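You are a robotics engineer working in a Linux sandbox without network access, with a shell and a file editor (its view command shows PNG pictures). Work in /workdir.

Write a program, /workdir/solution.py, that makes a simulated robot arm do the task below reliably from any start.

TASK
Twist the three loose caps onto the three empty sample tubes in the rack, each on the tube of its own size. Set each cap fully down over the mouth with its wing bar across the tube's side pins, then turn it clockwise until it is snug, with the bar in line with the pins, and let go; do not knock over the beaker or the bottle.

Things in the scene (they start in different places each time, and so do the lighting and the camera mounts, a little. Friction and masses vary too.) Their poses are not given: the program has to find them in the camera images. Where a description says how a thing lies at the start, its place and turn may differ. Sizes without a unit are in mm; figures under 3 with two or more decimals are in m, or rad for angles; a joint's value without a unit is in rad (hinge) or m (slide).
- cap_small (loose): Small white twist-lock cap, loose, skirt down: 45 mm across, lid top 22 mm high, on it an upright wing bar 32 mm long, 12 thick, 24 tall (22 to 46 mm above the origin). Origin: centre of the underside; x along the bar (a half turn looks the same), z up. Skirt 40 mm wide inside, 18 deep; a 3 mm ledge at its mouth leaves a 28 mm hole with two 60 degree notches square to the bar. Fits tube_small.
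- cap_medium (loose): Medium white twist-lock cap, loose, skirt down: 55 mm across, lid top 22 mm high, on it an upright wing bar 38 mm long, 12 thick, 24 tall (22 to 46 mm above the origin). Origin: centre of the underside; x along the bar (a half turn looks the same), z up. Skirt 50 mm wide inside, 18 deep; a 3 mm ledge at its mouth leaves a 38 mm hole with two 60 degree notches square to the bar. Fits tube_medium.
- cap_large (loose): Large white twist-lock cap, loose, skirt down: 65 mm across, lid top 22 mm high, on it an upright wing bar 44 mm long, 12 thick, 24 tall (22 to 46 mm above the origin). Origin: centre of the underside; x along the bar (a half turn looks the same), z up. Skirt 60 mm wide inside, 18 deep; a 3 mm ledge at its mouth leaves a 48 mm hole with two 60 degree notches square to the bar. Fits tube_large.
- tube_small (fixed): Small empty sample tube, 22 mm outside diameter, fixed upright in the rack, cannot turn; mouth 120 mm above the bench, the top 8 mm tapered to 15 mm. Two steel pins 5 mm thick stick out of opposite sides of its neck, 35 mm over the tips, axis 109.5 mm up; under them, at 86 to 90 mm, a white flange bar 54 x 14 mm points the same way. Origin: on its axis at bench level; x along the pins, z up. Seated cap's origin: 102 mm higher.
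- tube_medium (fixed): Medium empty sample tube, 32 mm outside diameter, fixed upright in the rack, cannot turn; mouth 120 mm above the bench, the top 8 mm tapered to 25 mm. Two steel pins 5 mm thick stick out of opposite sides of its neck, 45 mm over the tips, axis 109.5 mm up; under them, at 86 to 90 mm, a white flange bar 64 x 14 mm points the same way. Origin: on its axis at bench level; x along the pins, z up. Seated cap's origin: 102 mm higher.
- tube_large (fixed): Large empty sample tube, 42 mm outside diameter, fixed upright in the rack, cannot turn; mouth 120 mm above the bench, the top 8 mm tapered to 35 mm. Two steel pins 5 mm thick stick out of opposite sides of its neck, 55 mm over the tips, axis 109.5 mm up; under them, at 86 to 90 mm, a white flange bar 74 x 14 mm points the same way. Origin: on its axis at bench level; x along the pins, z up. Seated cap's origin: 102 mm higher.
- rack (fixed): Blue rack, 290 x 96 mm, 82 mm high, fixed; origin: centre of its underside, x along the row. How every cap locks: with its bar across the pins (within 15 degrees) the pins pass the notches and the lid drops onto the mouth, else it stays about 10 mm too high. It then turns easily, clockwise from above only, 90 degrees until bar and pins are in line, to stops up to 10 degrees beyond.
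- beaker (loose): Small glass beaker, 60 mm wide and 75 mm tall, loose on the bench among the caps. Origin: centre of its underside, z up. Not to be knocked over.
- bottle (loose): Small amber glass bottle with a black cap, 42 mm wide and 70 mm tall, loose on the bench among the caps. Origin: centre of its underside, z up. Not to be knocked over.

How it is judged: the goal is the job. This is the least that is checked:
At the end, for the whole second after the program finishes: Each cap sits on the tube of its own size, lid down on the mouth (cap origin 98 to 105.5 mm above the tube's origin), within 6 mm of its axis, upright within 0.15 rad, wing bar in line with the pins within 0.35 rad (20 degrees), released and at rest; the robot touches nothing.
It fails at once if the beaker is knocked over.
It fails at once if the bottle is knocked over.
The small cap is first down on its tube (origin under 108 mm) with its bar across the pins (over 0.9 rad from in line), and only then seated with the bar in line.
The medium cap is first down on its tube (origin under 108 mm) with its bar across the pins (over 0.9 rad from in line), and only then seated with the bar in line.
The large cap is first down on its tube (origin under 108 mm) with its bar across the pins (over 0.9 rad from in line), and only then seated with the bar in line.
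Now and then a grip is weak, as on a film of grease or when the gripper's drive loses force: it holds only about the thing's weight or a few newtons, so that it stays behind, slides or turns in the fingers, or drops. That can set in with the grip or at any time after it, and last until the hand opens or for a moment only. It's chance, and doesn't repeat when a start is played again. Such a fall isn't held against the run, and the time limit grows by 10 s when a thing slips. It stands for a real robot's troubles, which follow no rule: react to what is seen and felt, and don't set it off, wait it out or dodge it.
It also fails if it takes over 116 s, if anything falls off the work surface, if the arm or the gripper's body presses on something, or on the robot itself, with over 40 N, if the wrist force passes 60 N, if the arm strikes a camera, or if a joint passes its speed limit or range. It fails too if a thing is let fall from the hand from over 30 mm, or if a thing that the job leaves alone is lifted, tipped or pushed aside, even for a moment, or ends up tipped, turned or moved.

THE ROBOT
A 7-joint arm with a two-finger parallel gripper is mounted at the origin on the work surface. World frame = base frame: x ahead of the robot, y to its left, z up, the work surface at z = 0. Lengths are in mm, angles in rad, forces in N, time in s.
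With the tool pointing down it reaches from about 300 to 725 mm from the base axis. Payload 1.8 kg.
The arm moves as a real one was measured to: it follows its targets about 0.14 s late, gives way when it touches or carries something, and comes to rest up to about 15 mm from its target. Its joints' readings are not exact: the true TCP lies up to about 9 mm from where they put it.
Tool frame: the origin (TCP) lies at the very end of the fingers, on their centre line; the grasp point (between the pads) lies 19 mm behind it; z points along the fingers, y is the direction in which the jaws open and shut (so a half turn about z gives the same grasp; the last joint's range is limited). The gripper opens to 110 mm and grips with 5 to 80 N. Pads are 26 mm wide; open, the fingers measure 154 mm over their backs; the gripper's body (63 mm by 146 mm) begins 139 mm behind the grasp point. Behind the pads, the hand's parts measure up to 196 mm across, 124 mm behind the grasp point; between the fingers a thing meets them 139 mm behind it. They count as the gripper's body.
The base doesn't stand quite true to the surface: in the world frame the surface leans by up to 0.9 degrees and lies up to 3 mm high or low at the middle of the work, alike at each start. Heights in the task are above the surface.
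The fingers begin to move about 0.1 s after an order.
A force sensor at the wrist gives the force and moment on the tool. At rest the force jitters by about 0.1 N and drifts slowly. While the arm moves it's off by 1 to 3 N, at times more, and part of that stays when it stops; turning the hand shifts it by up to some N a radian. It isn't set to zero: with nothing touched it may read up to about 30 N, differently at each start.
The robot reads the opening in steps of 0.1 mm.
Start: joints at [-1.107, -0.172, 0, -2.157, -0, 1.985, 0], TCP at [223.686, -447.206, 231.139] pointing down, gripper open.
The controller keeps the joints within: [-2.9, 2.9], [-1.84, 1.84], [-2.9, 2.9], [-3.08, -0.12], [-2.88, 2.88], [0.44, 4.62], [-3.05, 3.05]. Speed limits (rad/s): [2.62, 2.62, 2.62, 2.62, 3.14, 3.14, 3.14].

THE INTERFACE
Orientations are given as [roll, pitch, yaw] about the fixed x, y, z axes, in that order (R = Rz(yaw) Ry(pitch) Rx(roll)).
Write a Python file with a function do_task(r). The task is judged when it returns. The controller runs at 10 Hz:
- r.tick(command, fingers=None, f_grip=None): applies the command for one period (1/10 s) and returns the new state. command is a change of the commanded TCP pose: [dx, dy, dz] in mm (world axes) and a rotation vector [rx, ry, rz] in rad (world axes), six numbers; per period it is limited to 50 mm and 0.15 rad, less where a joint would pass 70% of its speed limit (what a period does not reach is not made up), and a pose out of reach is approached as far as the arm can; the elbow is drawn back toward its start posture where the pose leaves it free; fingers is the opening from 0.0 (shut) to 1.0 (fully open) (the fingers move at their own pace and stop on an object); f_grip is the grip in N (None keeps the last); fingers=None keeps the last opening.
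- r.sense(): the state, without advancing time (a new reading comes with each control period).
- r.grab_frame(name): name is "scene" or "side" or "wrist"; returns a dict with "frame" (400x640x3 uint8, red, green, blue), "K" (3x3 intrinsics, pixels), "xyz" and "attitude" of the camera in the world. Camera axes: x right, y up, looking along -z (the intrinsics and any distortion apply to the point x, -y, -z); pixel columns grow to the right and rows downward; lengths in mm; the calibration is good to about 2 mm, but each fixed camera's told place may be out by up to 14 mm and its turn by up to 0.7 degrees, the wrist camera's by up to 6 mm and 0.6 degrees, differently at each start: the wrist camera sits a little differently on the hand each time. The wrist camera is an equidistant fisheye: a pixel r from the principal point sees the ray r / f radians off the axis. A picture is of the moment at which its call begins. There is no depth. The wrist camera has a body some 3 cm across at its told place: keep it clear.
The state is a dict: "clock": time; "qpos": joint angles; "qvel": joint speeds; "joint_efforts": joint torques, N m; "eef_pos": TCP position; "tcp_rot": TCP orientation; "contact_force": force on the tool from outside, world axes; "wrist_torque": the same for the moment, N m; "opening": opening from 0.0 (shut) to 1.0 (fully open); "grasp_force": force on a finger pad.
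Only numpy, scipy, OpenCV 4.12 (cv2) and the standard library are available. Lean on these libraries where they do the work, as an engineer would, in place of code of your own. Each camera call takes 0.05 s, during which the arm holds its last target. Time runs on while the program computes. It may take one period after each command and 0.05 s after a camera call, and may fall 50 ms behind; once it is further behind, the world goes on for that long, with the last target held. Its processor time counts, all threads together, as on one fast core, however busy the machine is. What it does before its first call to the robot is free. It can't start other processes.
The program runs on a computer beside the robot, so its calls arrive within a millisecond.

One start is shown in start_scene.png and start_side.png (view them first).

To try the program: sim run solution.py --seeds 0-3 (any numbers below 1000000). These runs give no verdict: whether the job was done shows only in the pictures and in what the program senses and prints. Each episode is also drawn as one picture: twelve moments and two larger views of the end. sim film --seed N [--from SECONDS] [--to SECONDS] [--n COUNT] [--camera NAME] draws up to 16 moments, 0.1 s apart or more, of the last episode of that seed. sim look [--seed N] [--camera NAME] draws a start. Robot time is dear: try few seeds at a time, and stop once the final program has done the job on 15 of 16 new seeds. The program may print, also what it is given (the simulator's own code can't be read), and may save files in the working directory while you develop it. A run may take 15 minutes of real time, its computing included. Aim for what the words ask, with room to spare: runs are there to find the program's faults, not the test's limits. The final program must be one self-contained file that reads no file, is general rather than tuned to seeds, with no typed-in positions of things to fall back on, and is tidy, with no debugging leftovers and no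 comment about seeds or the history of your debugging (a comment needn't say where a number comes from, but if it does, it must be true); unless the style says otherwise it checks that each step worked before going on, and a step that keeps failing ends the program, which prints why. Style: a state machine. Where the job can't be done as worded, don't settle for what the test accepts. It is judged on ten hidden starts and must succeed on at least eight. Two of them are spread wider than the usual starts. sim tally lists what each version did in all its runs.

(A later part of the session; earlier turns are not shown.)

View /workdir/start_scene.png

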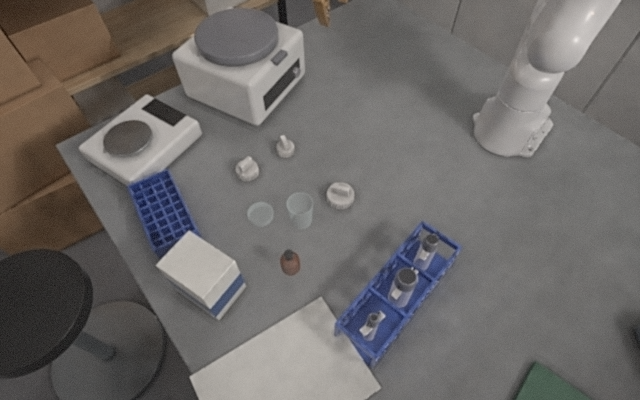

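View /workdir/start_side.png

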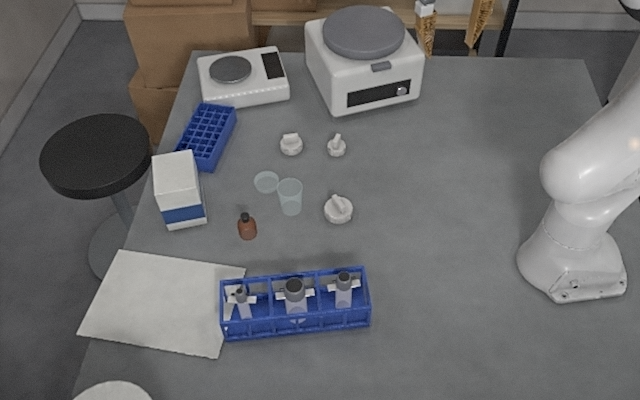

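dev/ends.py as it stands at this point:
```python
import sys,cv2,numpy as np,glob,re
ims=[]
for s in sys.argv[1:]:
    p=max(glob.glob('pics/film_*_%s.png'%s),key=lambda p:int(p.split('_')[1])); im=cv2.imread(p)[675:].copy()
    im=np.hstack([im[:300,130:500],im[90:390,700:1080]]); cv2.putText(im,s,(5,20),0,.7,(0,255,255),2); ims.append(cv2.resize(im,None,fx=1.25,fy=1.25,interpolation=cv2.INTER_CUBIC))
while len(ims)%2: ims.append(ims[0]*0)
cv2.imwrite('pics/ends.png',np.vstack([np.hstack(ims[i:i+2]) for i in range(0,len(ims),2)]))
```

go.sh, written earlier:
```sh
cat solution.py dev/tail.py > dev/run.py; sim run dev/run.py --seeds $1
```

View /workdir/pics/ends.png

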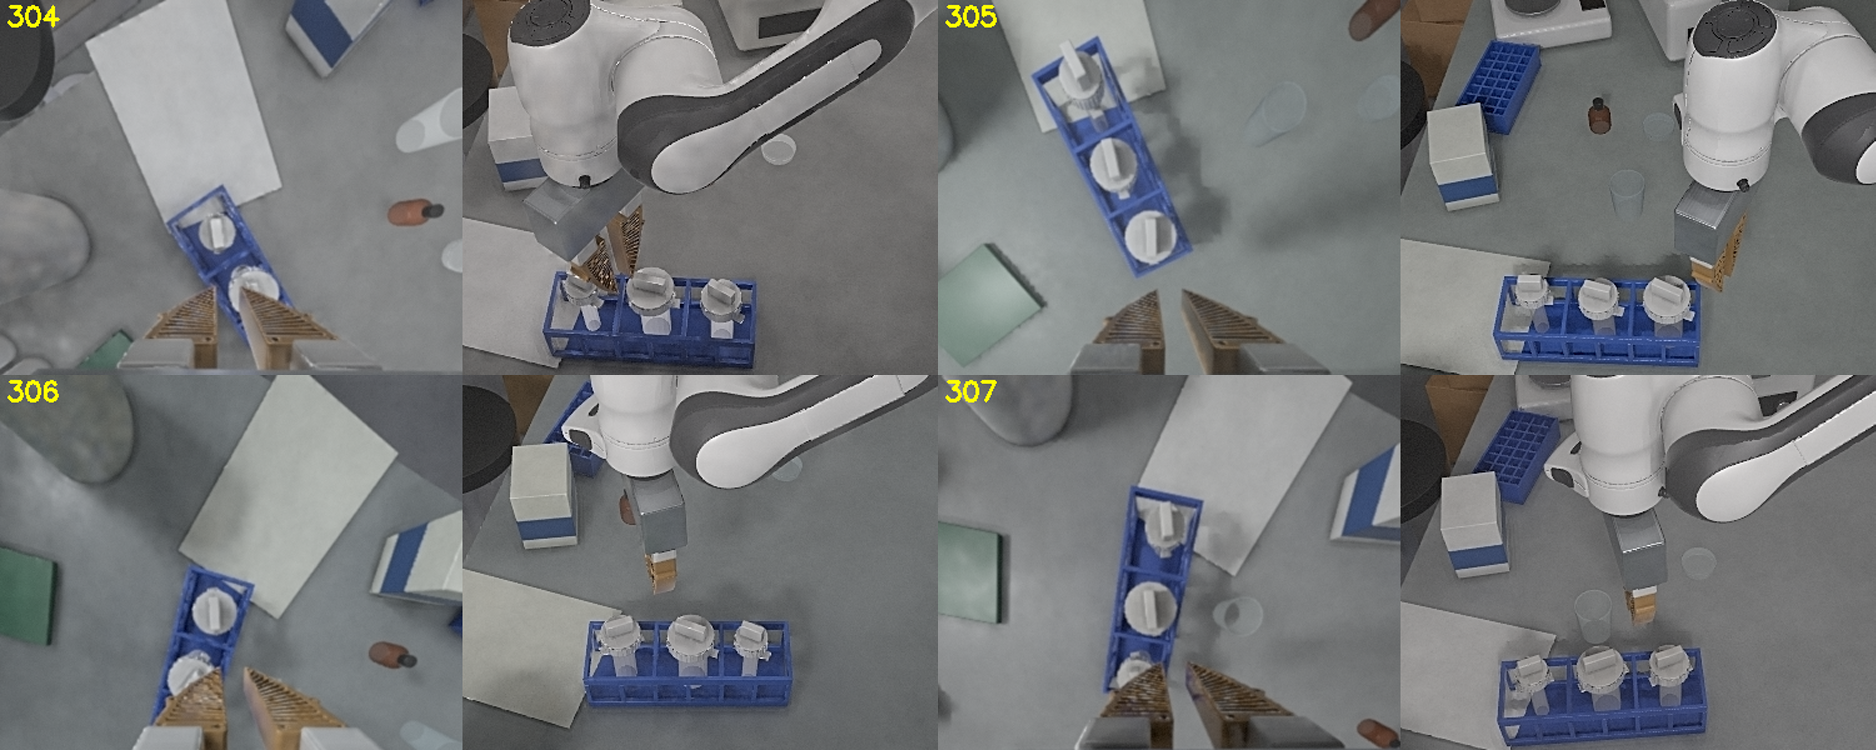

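```bash
cd /workdir && sim film --seed 307 --from 12 --to 30 --n 16 --camera wrist; dev/go.sh 307 | head -60
```

```bash
cd /workdir && sim run solution.py --seeds 308-311 | grep -v drawn; python3 dev/ends.py 308 309 310 311
```

```text
picture: /workdir/pics/part_3_307.png
bash: dev/go.sh: Permission denied
```

```text
seed 308: ran (72.75 s)
  peaks (forces smoothed over 0.04 s; joint_speed as a share of its limit): {'wrist_N': 9.6, 'joint_speed': 0.57}
  printed:
    52.0 s: medium cap: the grip has gone weak; next: PUT_BACK
    All three caps are locked on their tubes.
seed 309: ran (70.75 s)
  peaks (forces smoothed over 0.04 s; joint_speed as a share of its limit): {'wrist_N': 12.46, 'joint_speed': 0.58}
  printed:
    22.4 s: medium cap: it is not snug and in line yet; next: AIM
    All three caps are locked on their tubes.
seed 310: ran (67.6 s)
  peaks (forces smoothed over 0.04 s; joint_speed as a share of its limit): {'wrist_N': 10.78, 'joint_speed': 0.58}
  printed:
    All three caps are locked on their tubes.
seed 311: ran (65.1 s)
  peaks (forces smoothed over 0.04 s; joint_speed as a share of its limit): {'wrist_N': 12.61, 'joint_speed': 0.41}
  printed:
    All three caps are locked on their tubes.
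4 run
```

View /workdir/pics/part_3_307.png

View /workdir/pics/ends.png

```bash
cd /workdir && ls -l dev/go.sh; cat dev/go.sh; cat dev/log.py
```

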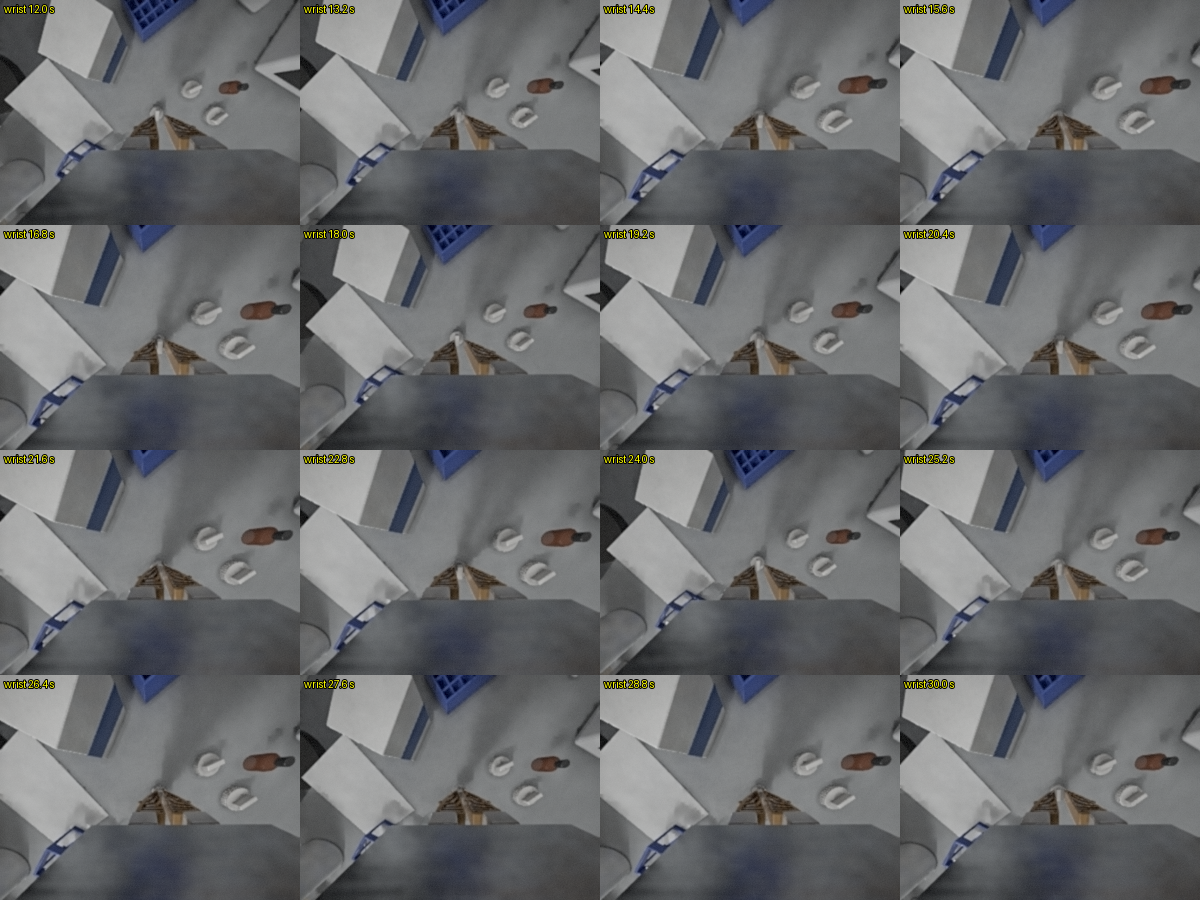

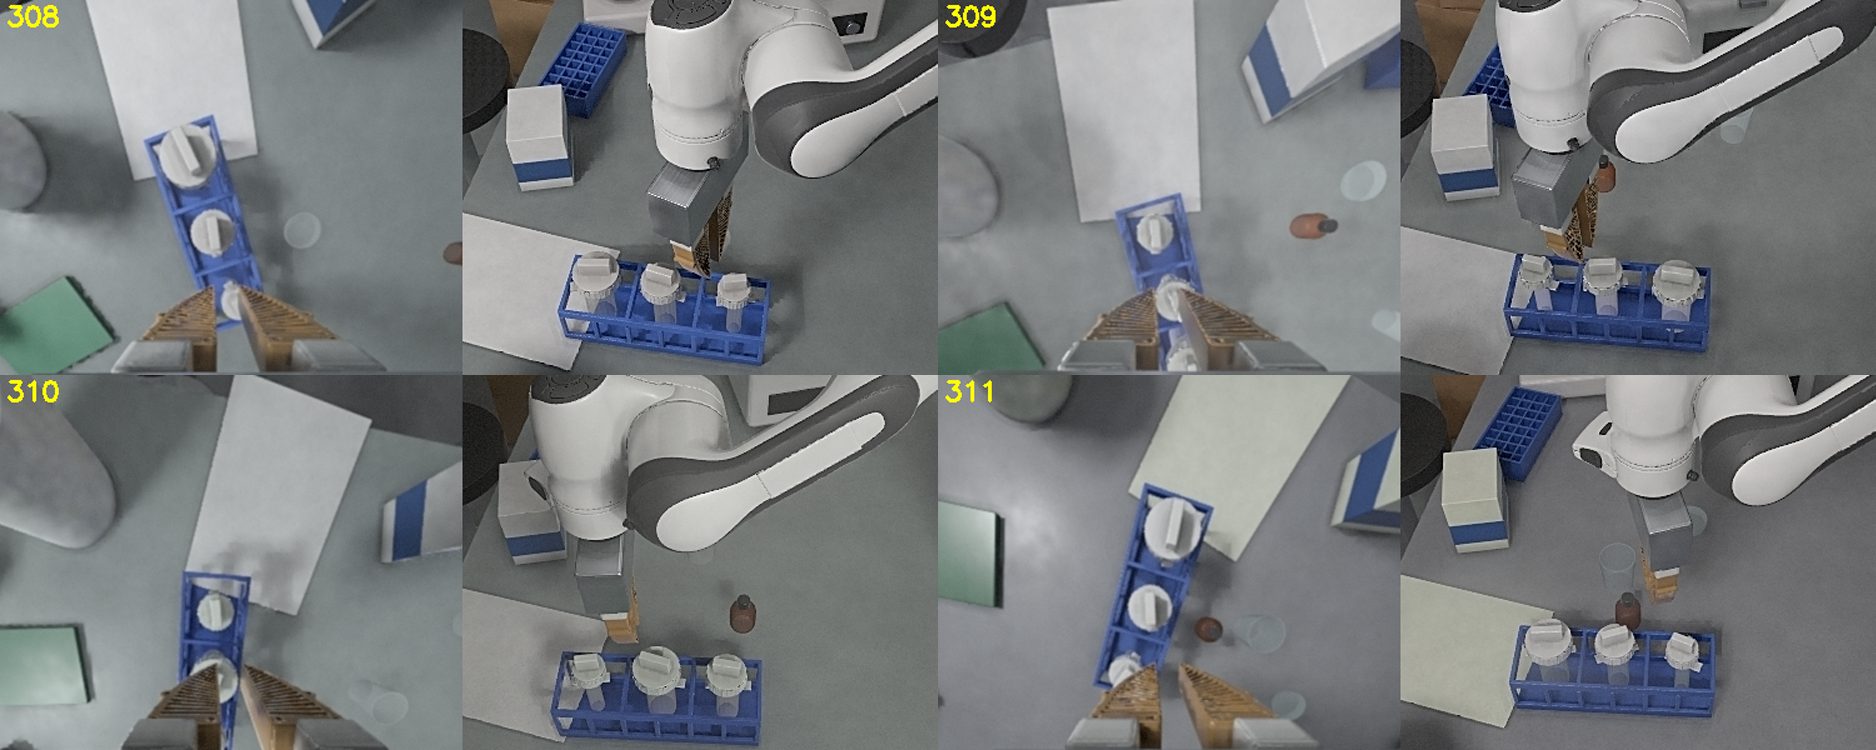

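```text
-rw-r--r-- 1 agent agent 72 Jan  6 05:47 dev/go.sh
cat solution.py dev/tail.py > dev/run.py; sim run dev/run.py --seeds $1
import sys,pickle,numpy as np
np.set_printoptions(precision=2,suppress=True,linewidth=190,floatmode='fixed')
fr,log,calls=pickle.load(open('data/r_%s.pkl'%sys.argv[1],'rb'))
P=fr[0]['state']['eef_pos'].copy();Y=fr[0]['state']['tcp_rot'][2]
for tag,c,trim,s in log:
    P+=c[:3];Y+=c[5]
    if float(sys.argv[2])<=s['clock']<=float(sys.argv[3]): print('%.1f %-6s'%(s['clock'],tag),s['eef_pos'],'e',s['eef_pos']-P+trim,'tr',trim.round(1),'yaw %.3f %.3f'%(Y,s['tcp_rot'][2]),'F',s['contact_force'],'Tz %.2f o %.1f g %.0f'%(s['wrist_torque'][2],s['opening']*110,s['grasp_force']))
```

```bash
cd /workdir && bash dev/go.sh 307 | grep -v drawn | head -70
```

```text
seed 307: ran (68.2 s)
  peaks (forces smoothed over 0.04 s; joint_speed as a share of its limit): {'wrist_N': 9.17, 'joint_speed': 0.5}
  printed:
    All three caps are locked on their tubes.
    key e60b5
      0.1 locate [-3.69 -6.18 -1.71]
      2.0 find_caps [('l', [455.0, -259.0, 22.0]), ('m', [588.0, -252.0, 22.0]), ('s', [605.0, -114.0, 22.0])]
      8.0 find_tubes (([564.53, 166.83,  84.7 ]), [('l', [561.5, 159.8, 122.7], 35), ('s', [656.2, 180.2, 122.7], 30), ('m', [467.5, 141.4, 122.7], 33)])
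     12.2 aim ('small', ([ 605.01, -112.87,   24.7 ]), -44)
     15.1 grasp ('z-bench 0.3', 'off -0.9')
     20.5 carry (([656.11, 180.35, 122.7 ]), 'off -0.9', 29)
     24.1 insert ('tcp-seat', ([-2.28,  0.07,  2.14]))
     27.1 twist past line 4.5 snug True
     29.1 inspect (([-0.58,  1.24,  1.38]), -2.3)
     32.1 aim ('medium', ([ 586.51, -250.87,   24.7 ]), 76)
     34.9 grasp ('z-bench -0.1', 'off -0.5')
     38.8 carry (([467.63, 141.4 , 122.7 ]), 'off -0.5', 33)
     42.4 insert ('tcp-seat', ([1.09, 2.11, 0.39]))
     45.7 twist past line 9.5 snug True
     47.6 inspect (([1.82, 2.41, 0.94]), 3.1)
     50.6 aim ('large', ([ 454.76, -257.62,   24.7 ]), 88)
     53.5 grasp ('z-bench -1.4', 'off 0.4')
     58.0 carry (([561.09, 159.82, 122.7 ]), 'off 0.4', 35)
     61.5 insert ('tcp-seat', ([ 0.24, -0.29,  1.41]))
     65.0 twist past line 10.6 snug True
     66.8 inspect (([1.61, 2.34, 1.47]), 4.9)
1 run
```

```bash
cd /workdir && sim run solution.py --seeds 312-315 | grep -v drawn; python3 dev/ends.py 312 313 314 315; cp pics/ends.png pics/ends_a.png; sim run solution.py --seeds 202 | grep -v drawn; python3 dev/ends.py 202 202
```

```text
seed 312: ran (62.35 s, 0.05 s of it while the program computed)
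  peaks (forces smoothed over 0.04 s; joint_speed as a share of its limit): {'wrist_N': 12.01, 'joint_speed': 0.54}
  printed:
    All three caps are locked on their tubes.
seed 313: ran (66.38 s, 0.08 s of it while the program computed)
  peaks (forces smoothed over 0.04 s; joint_speed as a share of its limit): {'wrist_N': 10.83, 'joint_speed': 0.52}
  printed:
    All three caps are locked on their tubes.
seed 314: ran (77.35 s, 0.05 s of it while the program computed)
  peaks (forces smoothed over 0.04 s; joint_speed as a share of its limit): {'wrist_N': 10.15, 'joint_speed': 0.46}
  printed:
    31.8 s: small cap: the grip has gone weak; next: PUT_BACK
    38.0 s: small cap: the grip has gone weak; next: PUT_BACK
    All three caps are locked on their tubes.
seed 315: ran (78.8 s)
  peaks (forces smoothed over 0.04 s; joint_speed as a share of its limit): {'wrist_N': 10.53, 'joint_speed': 0.35}
  printed:
    13.4 s: small cap: it slips in the fingers; next: PUT_BACK
    19.5 s: small cap: it slips in the fingers; next: PUT_BACK
    All three caps are locked on their tubes.
4 run
seed 202: ran (75.15 s)
  peaks (forces smoothed over 0.04 s; joint_speed as a share of its limit): {'wrist_N': 10.03, 'joint_speed': 0.37}
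  printed:
    34.2 s: large cap: the grip has gone weak; next: PUT_BACK
    All three caps are locked on their tubes.
1 run
```

View /workdir/pics/ends_a.png

View /workdir/pics/ends.png

```bash
cd /workdir && sim tally; md5sum solution.py; grep -n -i -E "seed|debug|open\(|pickle|imwrite" solution.py; sed -n 344,630p solution.py
```

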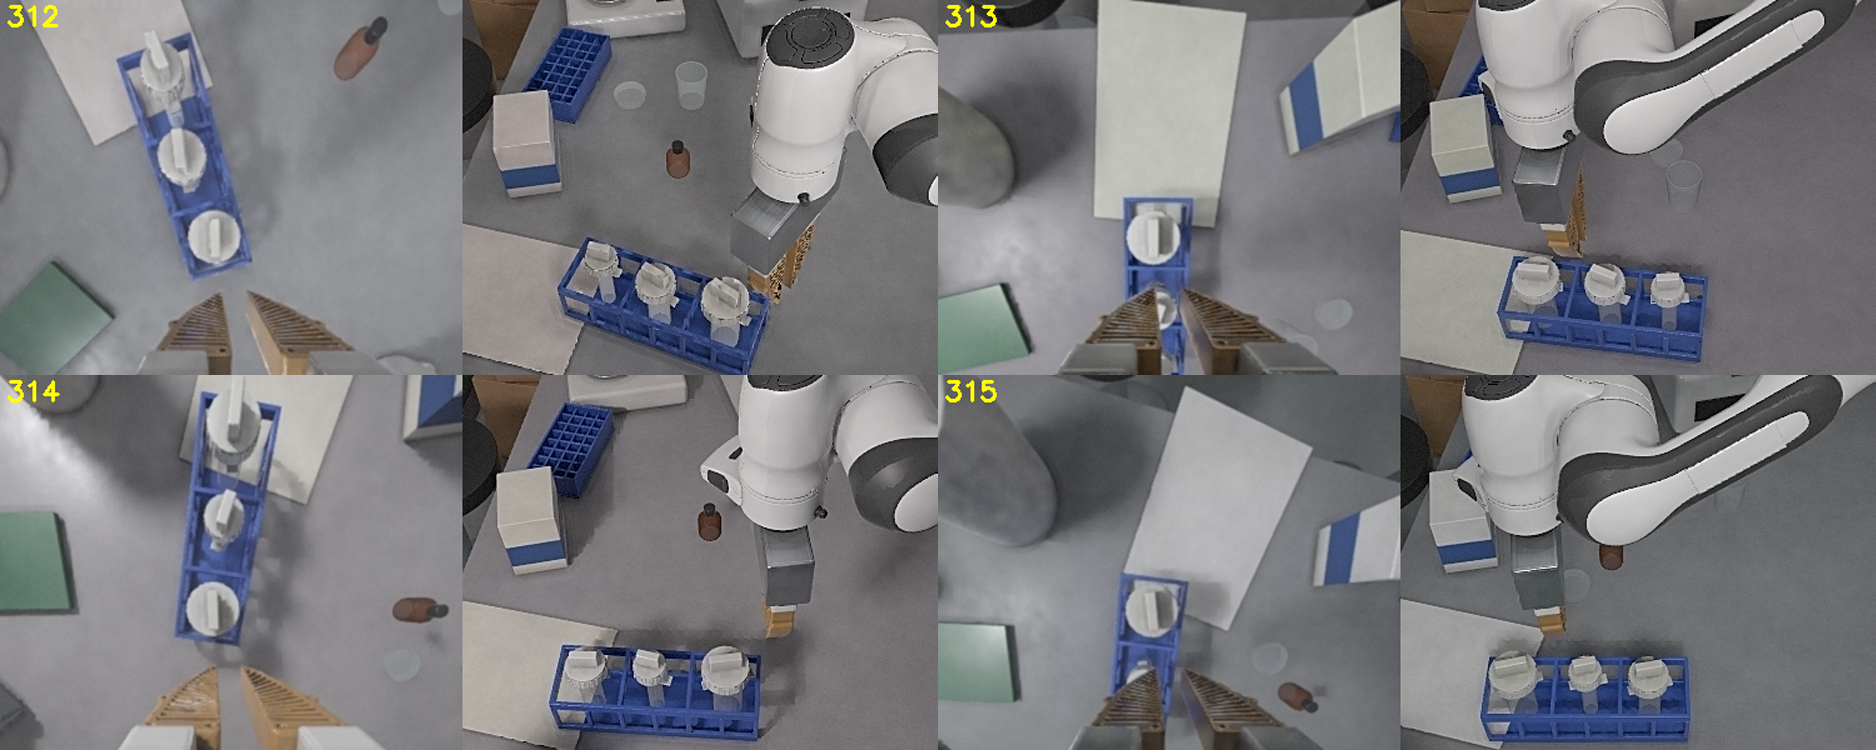

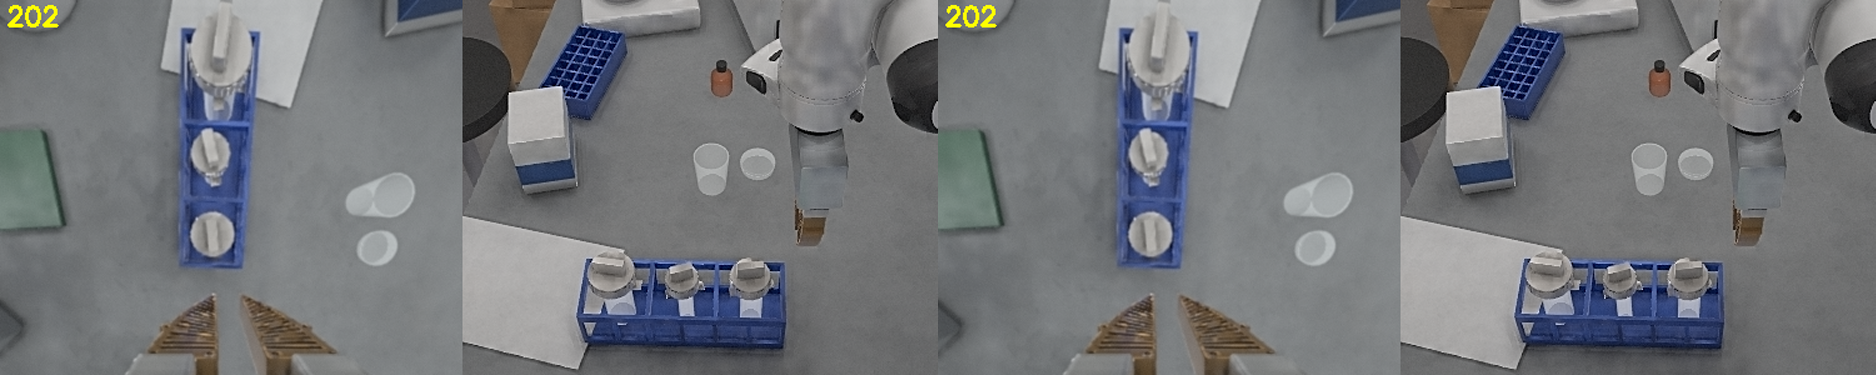

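```text
versions 1-6: 25 runs
version 7, dev/run.py: 4 runs, on seeds 2-5; peak wrist force 12 N, highest fall 0 mm, largest shift of a thing to be left alone 0 mm
version 8, dev/run.py: 4 runs, on seeds 6-9; peak wrist force 12 N, highest fall 0 mm, largest shift of a thing to be left alone 0 mm
version 9, dev/run_inj.py: 1 runs, on seeds 10; peak wrist force 14 N, highest fall 4 mm, largest shift of a thing to be left alone 0 mm
version 10, dev/run_inj.py: 1 runs, on seeds 11; peak wrist force 8 N, highest fall 111 mm, largest shift of a thing to be left alone 0 mm
version 11, dev/run_inj.py: 1 runs, on seeds 11; peak wrist force 16 N, highest fall 9 mm, largest shift of a thing to be left alone 0 mm
version 12, dev/run_inj.py: 1 runs, on seeds 12; peak wrist force 12 N, highest fall 0 mm, largest shift of a thing to be left alone 0 mm
version 13, solution.py: 4 runs, on seeds 100-103; peak wrist force 12 N, highest fall 0 mm, largest shift of a thing to be left alone 0 mm
version 14, dev/run.py: 1 runs, on seeds 103; peak wrist force 8 N, highest fall 0 mm, largest shift of a thing to be left alone 0 mm
version 15, solution.py: 4 runs, on seeds 200-203; peak wrist force 12 N, highest fall 0 mm, largest shift of a thing to be left alone 0 mm
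version 16, dev/run.py: 1 runs, on seeds 202; peak wrist force 1 N, highest fall 0 mm, largest shift of a thing to be left alone 0 mm
version 17, solution.py as it stands: 17 runs, on seeds 202,300-315; peak wrist force 13 N, highest fall 0 mm, largest shift of a thing to be left alone 0 mm
version 18, dev/run.py: 1 runs, on seeds 307; peak wrist force 9 N, highest fall 0 mm, largest shift of a thing to be left alone 0 mm
8f9b0ef2905e969acff07712436f1d0b  solution.py
def measure_tube(view, guess, sizes, reach):
    """The open tube near a guess at its mouth, seen from above."""
    bore = fit_circle(view, -view.light, guess, [size.mouth_radius - MOUTH_RIM for size in sizes], reach)
    size = min(sizes, key=lambda size: abs(size.mouth_radius - MOUTH_RIM - bore.radius))
    neck = size.tube_radius
    flange = bar_scores(view, -view.blue, bore.centre + (FLANGE_Z - MOUTH_Z) * UP,
                        (neck + 3, size.flange_length / 2 - 1), FLANGE_WIDTH, 0.15)
    pins = bar_scores(view, -view.light, bore.centre + (PIN_Z - MOUTH_Z) * UP,
                      (neck + 1.5, neck + PIN_LENGTH - 1), PIN_WIDTH, 0.4)
    if bore.support < 0.6 or abs(size.mouth_radius - MOUTH_RIM - bore.radius) > 1.8 or max(flange + pins) < 0.6:
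        return None
    return Tube(size, bore.centre, peak_heading(flange + pins))


def best_spots(grid, scores, least, rack):
    """The highest separate peaks of a score over the bench, leaving out the rack."""
    spots = []
    while len(spots) < 6 and scores.max() > least:
        peak = grid[np.unravel_index(scores.argmax(), scores.shape)]
        scores = scores * (np.linalg.norm(grid - peak, axis=-1) > 42)
        if not rack.covers(peak, 5.0):
            spots.append(peak)
    return spots


def spot_caps_afar(views, rack):
    """Rough places of cap-sized white spots in the fixed cameras' views, the likeliest first."""
    step, ring_radius = 4.0, 50.0
    grid, reachable = reach_grid(LID_Z, step)
    ring_shifts = np.round(heading(np.arange(16) * np.pi / 8)[:, :2] * ring_radius / step).astype(int)
    scores = 0.0
    for view in views:
        light = view.sample(view.light, grid)
        around = blur(light, 1.0)
        ring = np.sort([np.roll(around, shift, (0, 1)) for shift in ring_shifts], axis=0)
        contrast = np.maximum(blur(light, 2.5) - ring[-4], 0) * view.sees(grid)
        scores = scores + cv2.dilate(contrast, np.ones((7, 7))) + blur(contrast, 2.0)
    return best_spots(grid, scores * reachable / len(views), 0.1, rack)


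def spot_caps_below(view, rack):
    """Rough places of cap-sized bright discs under the wrist camera, the likeliest first."""
    radii = [size.cap_radius for size in SIZES]
    centres, scores = disc_scores(view, view.light, at_height(view.pos, LID_Z), radii, 300.0, 2.0)
    return best_spots(centres, scores.max(0), 0.35, rack)


def match_cap(view, size, guess, offsets):
    """Best of the lid centres guess + offsets, and its score, by the rims of the lid and the skirt."""
    normals = heading(np.linspace(0, 2 * np.pi, 64, endpoint=False))
    lid_rim = size.cap_radius * normals
    skirt_rim = lid_rim - LID_Z * UP
    skirt_reach = np.linalg.norm(view.along_sight(guess + skirt_rim, guess[2]) - guess, axis=1)
    exposed = skirt_reach > size.cap_radius + 0.5
    rims, normals = np.vstack([lid_rim, skirt_rim[exposed]]), np.vstack([normals, normals[exposed]])
    nearby = guess + rims[:, None] + 3 * heading(np.arange(6) * np.pi / 3)
    in_sight = view.sample(view.orange, nearby).max(1) < FINGER_ORANGE
    if in_sight.sum() < 16:
        return guess, 0.0
    rims, normals = rims[in_sight], normals[in_sight]
    lids = guess + offsets.reshape(-1, 1, 3)
    inside, outside = (view.sample(view.light, lids + rims + gap * normals) for gap in (-0.8, 0.8))
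    contrast = np.abs(inside - outside)
    scores = np.mean(contrast / (contrast + 0.12), 1)
    return lids[scores.argmax(), 0], scores.max()


def fit_cap_bar(view, size, lid, likely_yaw):
    """The cap with this lid, if a wing bar stands on it. A faint one will do at its likely heading."""
    top = lid + (BAR_Z - LID_Z) * UP
    scores = bar_scores(view, view.light, top, (1, size.bar_length / 2 - 1), BAR_WIDTH, 0.05)
    if likely_yaw is not None:
        scores = scores + 0.2 * (np.abs(wrap_half_turn(BAR_HEADINGS - likely_yaw)) < 0.35)
    return Cap(size, lid, peak_heading(scores)) if scores.max() > 0.45 else None


def measure_cap(view, guess, sizes, reach, likely_yaw=None):
    """The upright cap near a guess at its lid, whose height is known. One seen before needs less proof."""
    rough, _ = search_circle(view, view.light, guess, [size.cap_radius for size in sizes], reach)
    matches = {size: match_cap(view, size, rough, plane_grid(0.0, 7.0, 1.0)) for size in sizes}
    size = max(sizes, key=lambda size: matches[size][1])
    lid, score = match_cap(view, size, matches[size][0], plane_grid(0.0, 1.0, 0.25))
    is_blue = np.median(view.sample(view.blue, plane_grid(lid, 14.0, 2.0))) > 0.12
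    if is_blue or score < (0.4 if likely_yaw is None else 0.3) or np.hypot(*lid[:2]) > REACH[1] + 50:
        return None
    return fit_cap_bar(view, size, lid, likely_yaw)


def measure_cap_on_tube(view, tube):
    """The cap on a tube, seen from straight above; its apparent size gives its height."""
    radius = tube.size.cap_radius + CAP_RIBS
    rim = fit_circle(view, view.light, tube.seated_lid, [radius, 1.04 * radius], 12.0)
    lid = view.pos + (rim.centre - view.pos) * radius / rim.radius
    return fit_cap_bar(view, tube.size, lid, tube.yaw) if rim.support > 0.5 else None


def measure_held_cap(view, size, tcp, ahead, guess, reach):
    """How far the held cap's axis lies from the TCP along the bar, which points `ahead`, and the score."""
    offsets = np.outer(np.arange(-reach, reach + 0.1, 0.25), ahead)
    lid, score = match_cap(view, size, tcp + guess * ahead, offsets)
    return (lid - tcp) @ ahead, score


def held_cap_patch(view, size, lid, tool, margin=0.0):
    """Picture of the front of the held cap, from the end of its bar to its rim, in the hand's frame."""
    x, y = np.meshgrid(np.arange(size.bar_length / 2 - 5 - margin, size.cap_radius + 2 + margin, 0.5),
                       np.arange(-10, 10.1, 0.5))
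    return view.sample(view.light, lid + np.dstack([x, y, np.zeros_like(x)]) @ tool.T)


# ---------------------------------------------------------------- arm

class Dropped(Exception):
    """The cap has left the fingers."""


class Arm:
    """Moves the hand, pointing down.

    The arm is soft and its joints stick, so it ends some mm from where it is sent, on a side
    that depends on how it came. On each way down a sideways trim is learnt that cancels this.
    """

    def __init__(self, robot):
        self.robot = robot
        self.state = robot.sense()
        self.goal, self.goal_yaw = self.pos, self.state["tcp_rot"][2]
        self.sent_pos, self.sent_tool = self.pos, self.tool
        self.trim = np.zeros(3)
        self.past_goals = deque([self.goal] * 3, maxlen=3)
        self.fingers = FULL_OPENING
        self.holding = False
        self.camera_shift = np.zeros(3)
        self.camera_offset = np.zeros(3)

    @property
    def pos(self):
        return np.array(self.state["eef_pos"])

    @property
    def tool(self):
        return Rotation.from_euler("xyz", self.state["tcp_rot"]).as_matrix()

    @property
    def yaw(self):
        return wrap_half_turn(self.state["tcp_rot"][2], self.goal_yaw)

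    @property
    def opening(self):
        return self.state["opening"] * FULL_OPENING

    @property
    def wrench(self):
        return np.concatenate([self.state["contact_force"], self.state["wrist_torque"]])

    def look(self, camera="wrist"):
        self.state = self.robot.sense()
        shot = self.robot.grab_frame(camera)
        if camera != "wrist":
            return View(shot, False)
        view = View(shot, True, self.tool @ self.camera_shift)
        self.camera_offset = self.tool.T @ (view.pos - self.pos)
        return view

    def step(self, goal, yaw, learn=False):
        """One control period; with `learn`, the trim follows the sideways error."""
        pos, tool = goal + self.trim, turn_about_z(yaw) * [1, -1, -1]
        turn = Rotation.from_matrix(tool @ self.sent_tool.T).as_rotvec()
        self.state = self.robot.tick([*(pos - self.sent_pos), *turn], self.fingers / FULL_OPENING, GRIP_FORCE)
        self.sent_pos, self.sent_tool, self.goal, self.goal_yaw = pos, tool, goal, yaw
        self.past_goals.append(goal)
        if learn:
            due = (self.past_goals[0] + self.past_goals[1]) / 2     # the arm runs 1.5 periods late
            self.trim = np.clip(self.trim + 0.15 * at_height(due - self.pos, 0.0), -20, 20)
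        if self.holding and self.opening < BAR_WIDTH / 3:
            raise Dropped

    def move(self, goal, yaw=None, speed=25.0, learn=False, abort=lambda: False):
        """Straight, smooth move; `speed` is the mean travel per period."""
        start, start_yaw = self.goal, self.goal_yaw
        yaw = start_yaw if yaw is None else yaw
        if distance_across(goal, start) > 30:
            self.trim = np.zeros(3)
        distance = np.linalg.norm(goal - start)
        periods = max(distance / speed, 0.9 * np.sqrt(distance), abs(yaw - start_yaw) / 0.085, 1)
        for time in np.linspace(0, 1, int(np.ceil(periods)) + 1)[1:]:
            if abort():
                return
            share = time * time * (3 - 2 * time)
            self.step(start + share * (goal - start), start_yaw + share * (yaw - start_yaw), learn)

    def hold(self, periods):
        for _ in range(periods):
            self.step(self.goal, self.goal_yaw)

    def settle(self):
        """Wait until the hand is still; if the controller cut the last move short, make up for it."""
        for _ in range(15):
            before = self.pos
            self.hold(1)
            if np.linalg.norm(self.pos - before) > 1.5:
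                continue
            turn = Rotation.from_matrix(self.sent_tool @ self.tool.T).magnitude()
            if np.linalg.norm(self.pos - self.goal) < 18 and turn < 0.07:
                return
            self.sent_pos, self.sent_tool = self.pos, self.tool
            self.hold(2)

    def rise(self, z, abort=lambda: False):
        if self.goal[2] < z - 1:
            self.move(at_height(self.goal, z), abort=abort)

    def place_to_see(self, point, yaw, z):
        """TCP position at height z that puts the wrist camera straight above a point."""
        return at_height(point - turn_about_z(yaw) @ (self.camera_offset * [1, -1, -1]), z)

    def feel_down(self, entry_z, lowest_z, force):
        """Go steadily down until something pushes back with `force`, and return whether it did.

        Just above entry_z, where it has to be on line, the hand holds back while it is not.
        """
        zero = self.wrench
        while self.pos[2] > lowest_z and self.goal[2] > lowest_z - 35:
            felt = (self.wrench - zero)[:3]
            if felt[2] > force:
                return True
            to_entry = self.pos[2] - entry_z
            stride = 1.0 if 0 < to_entry < 10 and distance_across(self.pos, self.goal) > 2.5 else 3.0
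            self.step(self.goal - stride * UP, self.goal_yaw, to_entry > 0 or np.linalg.norm(felt) < 2.5)
        return False

    def lean(self, depth):
        """Rest on what is below: send the hand `depth` under where it is."""
        self.step(at_height(self.goal, self.pos[2] - depth), self.goal_yaw)

    def relax(self):
        """Stop pushing and twisting: make the hand's present pose its goal."""
        self.trim = np.zeros(3)
        self.step(self.pos, self.yaw)

    def set_fingers(self, opening):
        """Open or shut the fingers, and wait until they stop."""
        self.holding, self.fingers = False, opening
        self.hold(2)
        for _ in range(10):
            before = self.opening
            self.hold(1)
            if abs(self.opening - before) < 0.5:
                return


# ---------------------------------------------------------------- state machine

class State(Enum):
    LOCATE = auto()
    FIND_CAPS = auto()
    FIND_TUBES = auto()
    CHOOSE = auto()
    AIM = auto()
    GRASP = auto()
    LIFT = auto()
    PUT_BACK = auto()
    CARRY = auto()
    INSERT = auto()
    WORK_DOWN = auto()
    TWIST = auto()
    INSPECT = auto()
    UNSEAT = auto()
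    DONE = auto()


class GiveUp(Exception):
    """A step keeps failing."""


class Job:
    """Each state is a method of the same name that does and checks one step, and returns the next state."""

    def __init__(self, robot):
        self.arm = Arm(robot)
        self.failures = Counter()
        self.rack = None
        self.spots = []             # places on the bench that may hold a cap
        self.searched = []          # places already looked at from straight above
        self.tubes = {}             # by size
        self.caps = {}              # by size: the loose caps
        self.todo = list(SIZES)
```

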